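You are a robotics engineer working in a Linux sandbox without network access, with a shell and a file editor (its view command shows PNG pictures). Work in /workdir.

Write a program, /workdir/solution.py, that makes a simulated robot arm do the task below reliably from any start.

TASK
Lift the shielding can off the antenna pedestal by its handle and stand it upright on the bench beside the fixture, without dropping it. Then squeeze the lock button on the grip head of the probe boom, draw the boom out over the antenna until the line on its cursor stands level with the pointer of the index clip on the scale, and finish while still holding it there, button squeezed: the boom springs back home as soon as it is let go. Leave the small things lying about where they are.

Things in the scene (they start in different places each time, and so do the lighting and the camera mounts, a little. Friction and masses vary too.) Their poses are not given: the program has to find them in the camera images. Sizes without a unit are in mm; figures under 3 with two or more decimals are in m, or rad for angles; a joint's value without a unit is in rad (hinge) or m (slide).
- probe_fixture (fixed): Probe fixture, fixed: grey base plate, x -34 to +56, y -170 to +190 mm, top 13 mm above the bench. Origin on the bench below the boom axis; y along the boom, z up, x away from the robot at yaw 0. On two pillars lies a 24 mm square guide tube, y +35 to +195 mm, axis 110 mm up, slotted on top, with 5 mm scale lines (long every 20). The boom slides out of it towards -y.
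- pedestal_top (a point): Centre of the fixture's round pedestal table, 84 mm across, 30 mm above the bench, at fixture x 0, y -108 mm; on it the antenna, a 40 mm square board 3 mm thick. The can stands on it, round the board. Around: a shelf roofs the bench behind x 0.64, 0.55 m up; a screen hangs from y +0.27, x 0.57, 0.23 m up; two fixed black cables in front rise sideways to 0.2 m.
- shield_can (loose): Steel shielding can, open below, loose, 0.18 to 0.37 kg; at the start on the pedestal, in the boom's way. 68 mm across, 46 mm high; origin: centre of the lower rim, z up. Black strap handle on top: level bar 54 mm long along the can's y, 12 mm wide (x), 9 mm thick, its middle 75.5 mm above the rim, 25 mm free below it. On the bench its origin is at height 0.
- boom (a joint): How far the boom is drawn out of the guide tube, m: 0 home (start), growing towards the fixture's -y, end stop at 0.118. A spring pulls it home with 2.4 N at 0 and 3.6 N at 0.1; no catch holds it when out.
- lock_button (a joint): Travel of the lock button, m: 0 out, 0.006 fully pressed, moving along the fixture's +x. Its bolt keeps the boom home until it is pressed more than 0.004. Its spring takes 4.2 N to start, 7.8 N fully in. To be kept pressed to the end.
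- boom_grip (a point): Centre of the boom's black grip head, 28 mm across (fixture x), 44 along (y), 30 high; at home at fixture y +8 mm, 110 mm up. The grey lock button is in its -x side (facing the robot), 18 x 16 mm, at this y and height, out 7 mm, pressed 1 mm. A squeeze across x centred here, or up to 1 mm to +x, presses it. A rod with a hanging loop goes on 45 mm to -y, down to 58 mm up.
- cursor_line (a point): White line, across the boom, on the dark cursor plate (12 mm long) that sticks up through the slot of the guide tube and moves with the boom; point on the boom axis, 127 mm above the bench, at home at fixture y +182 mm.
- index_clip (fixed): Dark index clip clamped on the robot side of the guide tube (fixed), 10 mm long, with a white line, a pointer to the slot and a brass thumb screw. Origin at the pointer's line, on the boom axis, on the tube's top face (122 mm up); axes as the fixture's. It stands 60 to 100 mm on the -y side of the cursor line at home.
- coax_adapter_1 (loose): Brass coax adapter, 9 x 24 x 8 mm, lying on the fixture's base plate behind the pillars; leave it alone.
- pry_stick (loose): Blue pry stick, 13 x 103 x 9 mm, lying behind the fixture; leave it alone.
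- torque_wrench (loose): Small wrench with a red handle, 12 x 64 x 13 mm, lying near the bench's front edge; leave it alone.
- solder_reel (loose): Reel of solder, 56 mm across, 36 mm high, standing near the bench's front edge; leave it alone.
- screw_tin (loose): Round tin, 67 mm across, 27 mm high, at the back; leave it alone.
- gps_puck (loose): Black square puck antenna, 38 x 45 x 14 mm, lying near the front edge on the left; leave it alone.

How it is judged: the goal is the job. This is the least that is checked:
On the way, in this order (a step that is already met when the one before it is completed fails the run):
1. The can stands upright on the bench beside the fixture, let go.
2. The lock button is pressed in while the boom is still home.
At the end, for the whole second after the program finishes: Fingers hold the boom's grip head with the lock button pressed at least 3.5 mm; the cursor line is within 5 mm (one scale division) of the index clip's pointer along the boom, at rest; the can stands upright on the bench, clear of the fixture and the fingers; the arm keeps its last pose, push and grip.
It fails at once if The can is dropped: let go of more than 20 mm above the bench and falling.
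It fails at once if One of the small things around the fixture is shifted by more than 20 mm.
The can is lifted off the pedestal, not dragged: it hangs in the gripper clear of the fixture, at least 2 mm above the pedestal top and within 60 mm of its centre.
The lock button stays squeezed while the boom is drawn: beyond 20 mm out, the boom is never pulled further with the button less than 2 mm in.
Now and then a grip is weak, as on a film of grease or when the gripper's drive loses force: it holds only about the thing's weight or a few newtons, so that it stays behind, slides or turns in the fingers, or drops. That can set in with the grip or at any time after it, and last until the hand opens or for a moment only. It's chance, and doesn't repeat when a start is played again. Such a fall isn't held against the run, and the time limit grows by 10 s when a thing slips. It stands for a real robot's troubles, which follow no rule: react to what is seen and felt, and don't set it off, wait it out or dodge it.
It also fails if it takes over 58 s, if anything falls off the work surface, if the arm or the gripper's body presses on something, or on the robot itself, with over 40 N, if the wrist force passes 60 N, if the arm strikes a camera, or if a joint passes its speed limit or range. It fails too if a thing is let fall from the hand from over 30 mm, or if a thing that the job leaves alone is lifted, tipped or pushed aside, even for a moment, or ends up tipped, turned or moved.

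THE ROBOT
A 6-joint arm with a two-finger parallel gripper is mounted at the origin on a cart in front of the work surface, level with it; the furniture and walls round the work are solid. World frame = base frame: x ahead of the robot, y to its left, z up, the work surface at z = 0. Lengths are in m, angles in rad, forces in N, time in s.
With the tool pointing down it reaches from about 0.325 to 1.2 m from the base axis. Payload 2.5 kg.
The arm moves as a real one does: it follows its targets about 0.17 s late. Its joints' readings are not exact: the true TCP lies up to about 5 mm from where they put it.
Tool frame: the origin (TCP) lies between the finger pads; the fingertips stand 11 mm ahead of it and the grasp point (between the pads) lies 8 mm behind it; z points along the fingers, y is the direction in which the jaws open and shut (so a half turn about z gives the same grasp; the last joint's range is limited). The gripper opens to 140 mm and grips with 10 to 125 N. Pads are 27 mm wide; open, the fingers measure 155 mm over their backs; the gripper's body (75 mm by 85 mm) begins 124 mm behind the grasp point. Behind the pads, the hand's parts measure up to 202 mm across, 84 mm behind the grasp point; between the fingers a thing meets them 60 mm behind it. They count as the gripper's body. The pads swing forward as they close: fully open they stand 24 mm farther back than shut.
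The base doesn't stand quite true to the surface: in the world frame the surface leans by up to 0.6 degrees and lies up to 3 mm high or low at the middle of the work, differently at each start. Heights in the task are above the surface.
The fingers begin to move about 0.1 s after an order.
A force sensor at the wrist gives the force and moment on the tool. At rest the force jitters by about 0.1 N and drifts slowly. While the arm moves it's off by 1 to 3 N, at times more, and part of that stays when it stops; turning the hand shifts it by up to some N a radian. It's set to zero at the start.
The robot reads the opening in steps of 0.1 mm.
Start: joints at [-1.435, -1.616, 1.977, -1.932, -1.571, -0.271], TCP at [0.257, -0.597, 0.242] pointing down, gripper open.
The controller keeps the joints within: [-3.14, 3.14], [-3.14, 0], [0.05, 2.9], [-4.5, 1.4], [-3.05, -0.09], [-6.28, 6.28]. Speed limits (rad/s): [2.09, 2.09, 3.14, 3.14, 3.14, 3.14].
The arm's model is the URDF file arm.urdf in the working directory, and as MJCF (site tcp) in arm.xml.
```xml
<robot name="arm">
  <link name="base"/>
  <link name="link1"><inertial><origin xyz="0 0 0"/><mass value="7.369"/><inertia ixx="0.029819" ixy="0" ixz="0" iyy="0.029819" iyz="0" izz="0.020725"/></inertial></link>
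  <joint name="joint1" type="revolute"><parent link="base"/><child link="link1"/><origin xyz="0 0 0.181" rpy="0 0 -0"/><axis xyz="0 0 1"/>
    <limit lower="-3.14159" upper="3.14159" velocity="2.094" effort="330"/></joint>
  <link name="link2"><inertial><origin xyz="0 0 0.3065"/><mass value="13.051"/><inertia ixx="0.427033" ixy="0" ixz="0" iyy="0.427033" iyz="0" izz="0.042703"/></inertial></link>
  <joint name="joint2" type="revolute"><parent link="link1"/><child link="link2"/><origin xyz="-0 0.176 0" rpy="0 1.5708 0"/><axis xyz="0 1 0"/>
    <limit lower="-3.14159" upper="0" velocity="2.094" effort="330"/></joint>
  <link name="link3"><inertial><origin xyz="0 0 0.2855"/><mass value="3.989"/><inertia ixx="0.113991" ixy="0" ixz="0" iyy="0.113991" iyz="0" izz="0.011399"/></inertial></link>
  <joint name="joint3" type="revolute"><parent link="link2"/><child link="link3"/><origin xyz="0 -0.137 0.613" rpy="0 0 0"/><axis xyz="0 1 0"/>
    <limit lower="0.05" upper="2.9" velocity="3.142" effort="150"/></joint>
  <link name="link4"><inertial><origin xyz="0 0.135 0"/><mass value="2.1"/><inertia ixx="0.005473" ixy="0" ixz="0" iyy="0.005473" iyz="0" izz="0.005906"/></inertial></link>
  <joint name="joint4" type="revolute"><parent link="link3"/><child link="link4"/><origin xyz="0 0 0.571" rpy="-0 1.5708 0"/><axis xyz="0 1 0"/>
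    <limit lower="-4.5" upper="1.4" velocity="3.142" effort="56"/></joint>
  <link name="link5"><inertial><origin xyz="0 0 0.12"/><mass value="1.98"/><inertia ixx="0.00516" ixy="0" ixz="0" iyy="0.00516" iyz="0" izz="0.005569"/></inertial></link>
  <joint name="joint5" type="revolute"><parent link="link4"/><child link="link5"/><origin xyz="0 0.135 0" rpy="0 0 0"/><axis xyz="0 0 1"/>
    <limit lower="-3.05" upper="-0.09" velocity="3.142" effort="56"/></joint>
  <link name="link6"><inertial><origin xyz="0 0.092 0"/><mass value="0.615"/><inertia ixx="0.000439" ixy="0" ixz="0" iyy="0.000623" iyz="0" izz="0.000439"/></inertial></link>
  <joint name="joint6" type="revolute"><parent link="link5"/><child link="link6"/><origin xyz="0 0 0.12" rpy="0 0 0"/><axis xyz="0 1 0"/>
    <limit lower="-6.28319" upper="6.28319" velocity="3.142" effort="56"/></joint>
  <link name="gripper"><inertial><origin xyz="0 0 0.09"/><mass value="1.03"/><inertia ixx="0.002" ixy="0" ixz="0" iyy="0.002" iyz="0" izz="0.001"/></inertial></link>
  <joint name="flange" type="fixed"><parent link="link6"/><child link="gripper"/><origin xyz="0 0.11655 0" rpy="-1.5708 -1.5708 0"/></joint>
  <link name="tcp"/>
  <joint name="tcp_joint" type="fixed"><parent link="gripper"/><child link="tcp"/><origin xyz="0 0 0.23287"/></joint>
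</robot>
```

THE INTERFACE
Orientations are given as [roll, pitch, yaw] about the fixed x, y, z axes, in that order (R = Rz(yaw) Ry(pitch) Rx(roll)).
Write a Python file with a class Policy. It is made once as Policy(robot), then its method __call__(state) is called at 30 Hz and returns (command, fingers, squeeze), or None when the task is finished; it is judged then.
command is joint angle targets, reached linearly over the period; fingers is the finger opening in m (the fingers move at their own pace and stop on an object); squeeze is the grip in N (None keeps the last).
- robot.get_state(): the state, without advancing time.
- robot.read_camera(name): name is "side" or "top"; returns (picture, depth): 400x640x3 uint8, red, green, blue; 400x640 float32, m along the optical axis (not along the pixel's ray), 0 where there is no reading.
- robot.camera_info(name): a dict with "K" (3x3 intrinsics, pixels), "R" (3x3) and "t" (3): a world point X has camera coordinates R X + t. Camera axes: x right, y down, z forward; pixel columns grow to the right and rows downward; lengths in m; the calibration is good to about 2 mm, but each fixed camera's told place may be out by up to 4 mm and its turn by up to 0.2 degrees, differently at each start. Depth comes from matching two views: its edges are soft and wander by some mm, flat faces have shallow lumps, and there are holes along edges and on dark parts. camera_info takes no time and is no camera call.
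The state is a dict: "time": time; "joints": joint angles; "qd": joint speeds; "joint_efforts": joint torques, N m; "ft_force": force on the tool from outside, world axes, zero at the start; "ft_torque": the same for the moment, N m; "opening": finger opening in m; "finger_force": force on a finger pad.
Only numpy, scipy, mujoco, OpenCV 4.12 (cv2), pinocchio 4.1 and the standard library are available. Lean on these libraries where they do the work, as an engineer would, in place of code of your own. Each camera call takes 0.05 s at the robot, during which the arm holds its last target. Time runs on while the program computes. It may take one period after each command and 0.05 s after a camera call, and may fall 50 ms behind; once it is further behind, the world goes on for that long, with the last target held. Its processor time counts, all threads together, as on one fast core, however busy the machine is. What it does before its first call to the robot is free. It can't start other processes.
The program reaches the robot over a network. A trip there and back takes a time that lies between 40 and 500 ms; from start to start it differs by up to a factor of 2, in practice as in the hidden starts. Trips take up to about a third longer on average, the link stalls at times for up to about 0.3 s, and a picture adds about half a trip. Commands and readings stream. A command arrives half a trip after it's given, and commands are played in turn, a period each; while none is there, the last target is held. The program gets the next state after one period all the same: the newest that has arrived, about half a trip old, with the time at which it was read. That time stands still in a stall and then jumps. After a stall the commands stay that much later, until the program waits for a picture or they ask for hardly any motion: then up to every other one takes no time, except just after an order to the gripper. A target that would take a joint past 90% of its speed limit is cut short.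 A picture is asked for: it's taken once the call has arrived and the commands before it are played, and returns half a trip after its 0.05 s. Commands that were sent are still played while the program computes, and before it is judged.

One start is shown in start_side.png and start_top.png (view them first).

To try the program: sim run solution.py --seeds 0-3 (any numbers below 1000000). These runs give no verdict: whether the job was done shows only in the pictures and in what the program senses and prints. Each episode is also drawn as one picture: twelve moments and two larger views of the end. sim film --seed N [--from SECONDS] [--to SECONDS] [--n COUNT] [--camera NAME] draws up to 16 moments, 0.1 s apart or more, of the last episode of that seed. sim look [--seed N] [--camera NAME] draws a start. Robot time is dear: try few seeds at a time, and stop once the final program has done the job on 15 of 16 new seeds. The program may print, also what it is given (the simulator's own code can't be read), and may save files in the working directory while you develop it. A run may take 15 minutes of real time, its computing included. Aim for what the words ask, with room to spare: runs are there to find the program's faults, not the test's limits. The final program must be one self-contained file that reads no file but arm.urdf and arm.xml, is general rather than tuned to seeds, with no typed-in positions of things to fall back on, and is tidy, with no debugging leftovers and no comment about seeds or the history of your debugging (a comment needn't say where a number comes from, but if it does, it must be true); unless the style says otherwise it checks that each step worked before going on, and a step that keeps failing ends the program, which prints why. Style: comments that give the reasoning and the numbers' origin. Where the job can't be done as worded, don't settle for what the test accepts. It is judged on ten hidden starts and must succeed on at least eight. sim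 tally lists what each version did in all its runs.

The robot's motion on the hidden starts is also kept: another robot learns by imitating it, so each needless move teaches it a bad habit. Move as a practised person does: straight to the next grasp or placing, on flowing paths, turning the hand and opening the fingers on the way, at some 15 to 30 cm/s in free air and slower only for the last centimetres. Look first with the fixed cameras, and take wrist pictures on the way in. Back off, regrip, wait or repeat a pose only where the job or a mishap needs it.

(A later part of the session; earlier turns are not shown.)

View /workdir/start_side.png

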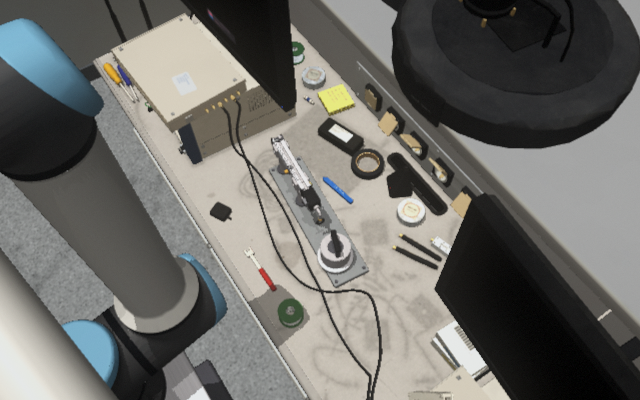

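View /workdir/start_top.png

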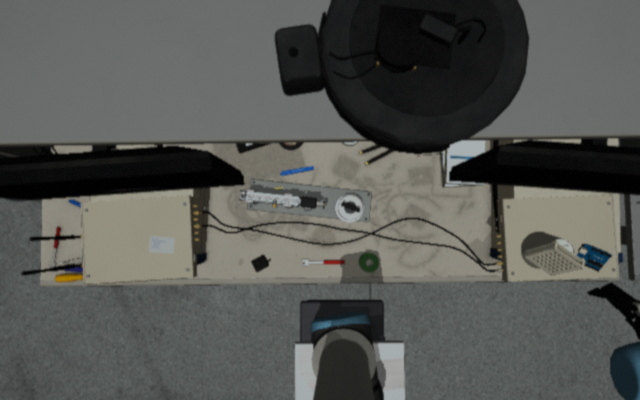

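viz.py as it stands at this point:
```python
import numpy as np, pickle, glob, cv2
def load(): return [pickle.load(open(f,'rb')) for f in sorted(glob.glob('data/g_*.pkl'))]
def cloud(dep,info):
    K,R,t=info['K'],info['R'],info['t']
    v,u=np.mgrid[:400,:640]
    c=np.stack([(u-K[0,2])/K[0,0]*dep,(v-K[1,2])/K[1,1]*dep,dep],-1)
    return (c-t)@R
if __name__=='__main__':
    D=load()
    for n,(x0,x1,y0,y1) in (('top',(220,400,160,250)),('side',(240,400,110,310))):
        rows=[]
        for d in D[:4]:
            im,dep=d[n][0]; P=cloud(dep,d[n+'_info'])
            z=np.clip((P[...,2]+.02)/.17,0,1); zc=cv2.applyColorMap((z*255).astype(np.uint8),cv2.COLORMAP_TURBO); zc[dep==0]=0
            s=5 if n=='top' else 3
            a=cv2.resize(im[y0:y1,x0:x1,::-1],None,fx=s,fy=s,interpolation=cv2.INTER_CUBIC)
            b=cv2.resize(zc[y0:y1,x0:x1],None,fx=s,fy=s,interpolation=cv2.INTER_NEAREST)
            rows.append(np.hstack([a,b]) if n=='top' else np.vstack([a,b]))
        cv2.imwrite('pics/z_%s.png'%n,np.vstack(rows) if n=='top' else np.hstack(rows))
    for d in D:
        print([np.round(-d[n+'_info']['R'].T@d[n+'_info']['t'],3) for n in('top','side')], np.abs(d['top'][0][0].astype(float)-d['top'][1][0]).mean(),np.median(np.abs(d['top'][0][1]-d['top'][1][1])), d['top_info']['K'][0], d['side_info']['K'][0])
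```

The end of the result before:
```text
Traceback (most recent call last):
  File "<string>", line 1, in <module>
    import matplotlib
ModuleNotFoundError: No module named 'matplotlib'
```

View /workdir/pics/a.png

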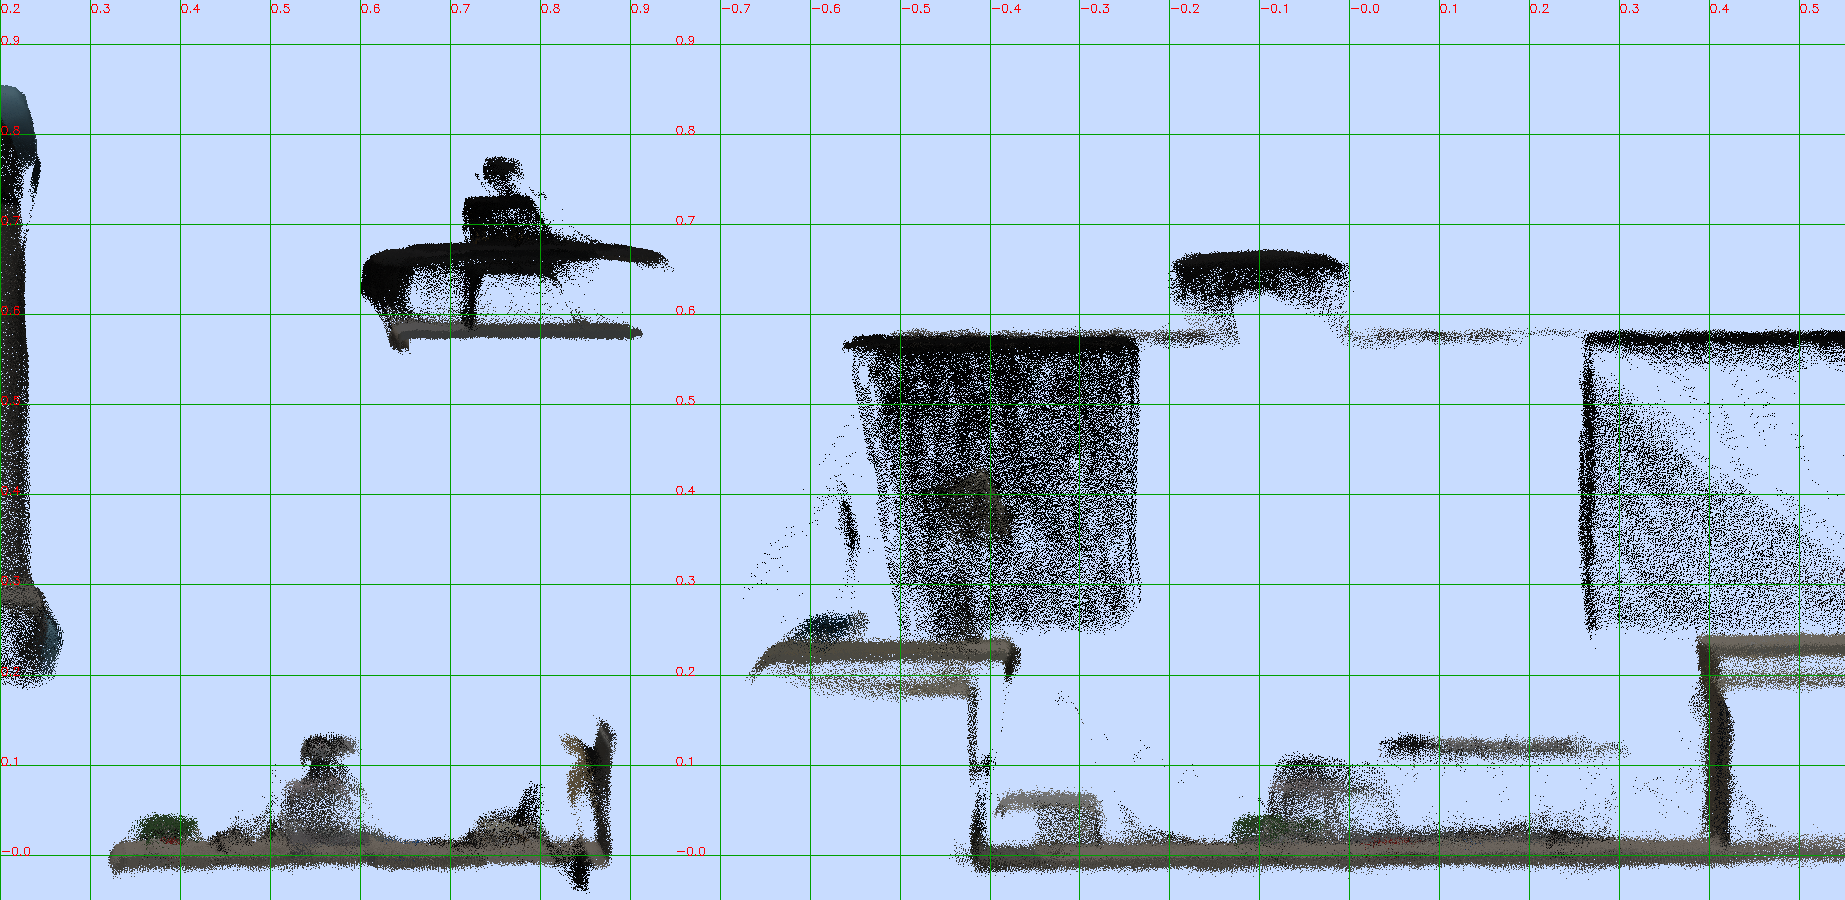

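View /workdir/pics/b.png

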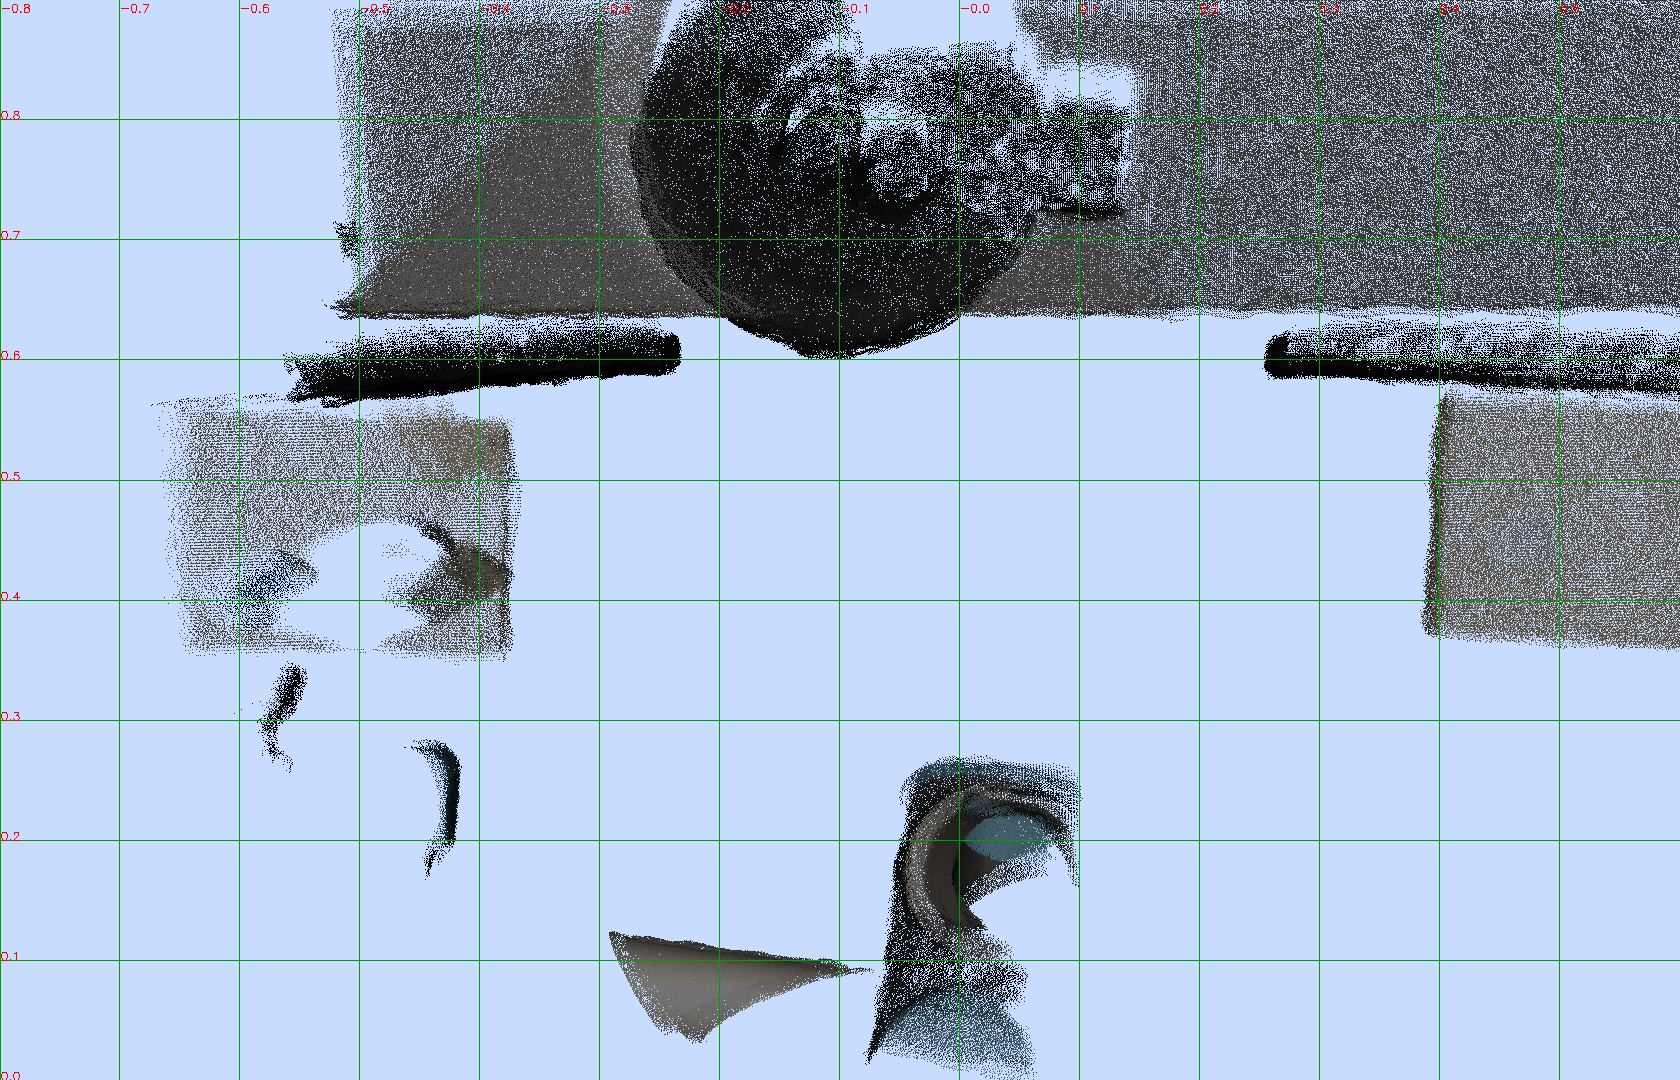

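```bash
cd /workdir; cat > perc.py <<'E'
import numpy as np, cv2
from scipy import optimize, ndimage
cv2.setNumThreads(1)
MM=1e-3
def rot2(a):
    c,s=np.cos(a),np.sin(a); return np.array([[c,-s],[s,c]])
def place(pose,xy): return np.asarray(xy)@rot2(pose[2]).T+pose[:2]
class View:
    def __init__(s,pic,depth,info,plane=None):
        s.K,s.R,s.t=(np.asarray(info[k],float) for k in 'KRt')
        s.rgb=pic.astype(np.float32); s.grey=s.rgb.mean(2)
        v,u=np.mgrid[:depth.shape[0],:depth.shape[1]]
        c=np.stack([(u-s.K[0,2])/s.K[0,0]*depth,(v-s.K[1,2])/s.K[1,1]*depth,depth],-1)
        s.xyz=(c-s.t)@s.R
        x,y,z=np.moveaxis(s.xyz,-1,0)
        s.inside=(depth>0)&(x>.34)&(x<.75)&(y>-.33)&(y<.37)
        if plane is None:
            p=s.xyz[s.inside&(abs(z)<.025)][::5]
            A=np.c_[p[:,:2],np.ones(len(p))]; plane=np.array([0,0,np.median(p[:,2])])
            for tol in (.012,.007,.005,.005):
                k=abs(A@plane-p[:,2])<tol; plane=np.linalg.lstsq(A[k],p[k,2],rcond=None)[0]
        s.plane=plane
        s.height=z-s.bench(s.xyz[...,:2])
    def bench(s,xy): return xy@s.plane[:2]+s.plane[2]
    def pixels(s,xy,h):
        h=np.broadcast_to(h,xy.shape[:-1])
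        X=np.concatenate([xy-h[...,None]*s.plane[:2],(s.bench(xy)+h)[...,None]],-1)
        c=(X@s.R.T+s.t)@s.K.T
        return (c[...,:2]/c[...,2:]).astype(np.float32)
    def sample(s,img,xy,h):
        uv=s.pixels(xy,h)
        out=cv2.remap(img,uv.reshape(-1,uv.shape[-2],2),None,cv2.INTER_CUBIC,borderMode=cv2.BORDER_REPLICATE)
        return out.reshape(xy.shape[:-1]+img.shape[2:])
def grid(xs,ys): return np.stack(np.meshgrid(xs,ys,indexing='ij'),-1)
def blobs(v,lo,hi):
    m=(v.inside&(v.height>lo)&(v.height<hi)).astype(np.uint8)
    m=cv2.morphologyEx(m,cv2.MORPH_OPEN,np.ones((3,3),np.uint8))
    n,lab=cv2.connectedComponents(m)
    return [np.c_[v.xyz[lab==i][:,:2],v.height[lab==i]] for i in range(1,n)]
def coarse(v):
    B=blobs(v,.055,.14)
    tube=max(B,key=lambda p:(p[:,2]>.112).sum()); 
    can=max((b for b in B if b is not tube),key=lambda p:((p[:,2]>.066)&(p[:,2]<.11)).sum())
    c=can[:,:2].mean(0); t=tube[tube[:,2]>.105,:2].mean(0)
    d=(t-c)/np.linalg.norm(t-c)
    return np.r_[c+.108*d,np.arctan2(-d[0],d[1])],c
def seg(a,b,h,n,w=1):
    a,b=np.array(a,float),np.array(b,float); d=(b-a)/np.linalg.norm(b-a)
    return np.linspace(a,b,n)*MM,np.array([d[1],-d[0]]),h*MM,w
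EDGES=[seg((56,-165),(56,185),13,60),seg((-34,185),(-34,-165),13,60),seg((-30,-170),(52,-170),13,20)]
def fit(v,pose,edges=EDGES):
    img=np.log(v.rgb+10)
    P=np.vstack([e[0] for e in edges]); N=np.vstack([np.tile(e[1],(len(e[0]),1)) for e in edges]); H=np.concatenate([np.full(len(e[0]),e[2]) for e in edges])
    def score(poses):
        c,s=np.cos(poses[:,2:]),np.sin(poses[:,2:])
        f=lambda Q: v.sample(img,np.stack([c*Q[:,0]-s*Q[:,1]+poses[:,:1],s*Q[:,0]+c*Q[:,1]+poses[:,1:2]],-1),H)
        g=np.linalg.norm(f(P+N*.002)-f(P-N*.002),axis=-1)
        return np.sqrt(g).mean(1)
    for st,n in ((.002,4),(.0007,3),(.00025,3)):
        r=np.arange(-n,n+1)*st
        g=np.stack(np.meshgrid(r,r,r/.2),-1).reshape(-1,3)
        sc=score(pose+g); pose=pose+g[sc.argmax()]
    return pose,sc.max()
if __name__=='__main__':
    from viz import load
    import time
    rows=[]
    for d in load():
        row=[]
        for n in('top','side'):
            t=time.time()
            v=View(*d[n][0],d[n+'_info'])
            if n=='top': p0,c=coarse(v)
            else: p0=p
            p,sc=fit(v,p0)
            print(n,np.round(v.plane[:2]*57.3,2),round(v.bench(np.array([.57,0]))*1e3,1),np.round(p*[1e3,1e3,57.3],1),np.round((p-p0)*[1e3,1e3,57.3],1),round(sc,2),round(time.time()-t,2))
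            G=grid(np.arange(35,-40,-.25)*MM,np.arange(210,-30,-.25)*MM)
            im=np.clip(v.sample(v.rgb,place(p,G),.122)*(1.3 if n=='top' else 1),0,255).astype(np.uint8)[...,::-1].copy()
            for y in (182,35,30,-14,195): cv2.line(im,((210-y)*4,0),((210-y)*4,70),(0,0,255))
            for x in (-14,0,14): cv2.line(im,(920,(35-x)*4),(960,(35-x)*4),(0,0,255)); cv2.line(im,(0,(35-x)*4),(30,(35-x)*4),(0,0,255))
            row.append(im)
        rows.append(np.hstack(row))
    cv2.imwrite('pics/a.png',np.vstack(rows[:6]));cv2.imwrite('pics/b.png',np.vstack(rows[6:]))
E
python perc.py
```

View /workdir/pics/a.png

View /workdir/pics/b.png

```text
top [-0.03  0.33] 3.5 [566.9  65.   -6.9] [-2.2  3.   0.1] 0.38 0.09
side [0.01 0.44] -0.3 [560.9  60.5  -6.8] [-6.  -4.5  0.1] 0.68 0.09
top [0.25 0.54] 0.2 [557.3  60.8  -4.9] [-1.5 -4.7  1.2] 0.44 0.1
side [0.2  0.69] 4.2 [555.5  69.2  -5.5] [-1.8  8.5 -0.6] 0.7 0.08
top [-0.57  0.28] -1.0 [559.3 120.4   6.1] [-1.  -4.3 -0.1] 0.48 0.09
side [-0.24  0.03] -2.1 [561.  114.9   6.4] [ 1.8 -5.5  0.3] 0.8 0.09
top [0.43 0.  ] 1.0 [547.2  58.1   3.9] [-1.5  0.9  1.2] 0.41 0.08
side [0.51 0.15] 1.0 [548.2  51.9   1. ] [ 1.  -6.2 -2.9] 0.78 0.06
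top [-0.35 -0.03] 2.8 [569.4  85.5  -6. ] [-0.9  2.7  0.3] 0.43 0.06
side [-0.14  0.03] 4.4 [571.   79.8  -5.7] [ 1.5 -5.8  0.3] 0.71 0.06
top [0.18 0.51] -6.2 [5.566e+02 5.120e+01 1.000e-01] [ 3.5 -1.6  1.4] 0.43 0.06
side [-0.02  0.58] 6.9 [552.6  47.4  -0.7] [-4.  -3.7 -0.8] 0.8 0.06
top [0.56 0.68] 4.2 [564.9 111.3  -3.8] [ 0.  -3.3 -0.1] 0.44 0.06
side [0.33 0.51] 2.9 [561.3 108.3  -3.6] [-3.5 -3.   0.2] 0.74 0.06
top [-0.28  0.04] 2.2 [562.3  68.7  -2. ] [-1.5  1.5  0.1] 0.43 0.06
side [-0.28  0.25] 9.8 [563.4  64.5  -2. ] [ 1.  -4.3  0. ] 0.73 0.06
top [-0.22  0.01] 6.3 [555.4 117.5   4.8] [ 1.8 -1.8  1.1] 0.44 0.06
side [ 0.06 -0.16] 1.9 [555.2 112.6   3.6] [-0.2 -5.  -1.2] 0.73 0.06
top [-0.42  0.45] 1.7 [576.3  57.4  -4.3] [-1.3 -0.7  0.3] 0.39 0.06
side [-0.52  0.49] 7.1 [571.2  57.4  -4.9] [-5.   0.  -0.6] 0.61 0.07
top [-0.38 -0.24] -3.3 [576.5  62.3   3.5] [-0.5 -5.   0. ] 0.43 0.07
side [-0.25  0.01] -4.3 [568.   64.8   4.8] [-8.5  2.5  1.3] 0.66 0.06
top [-0.05 -0.23] -3.6 [549.2 106.4  -6.3] [ 3.3 -4.7  0.6] 0.49 0.06
side [ 0.37 -0.12] 9.3 [542.6  99.3  -3.4] [-6.6 -7.1  3. ] 0.58 0.06
```

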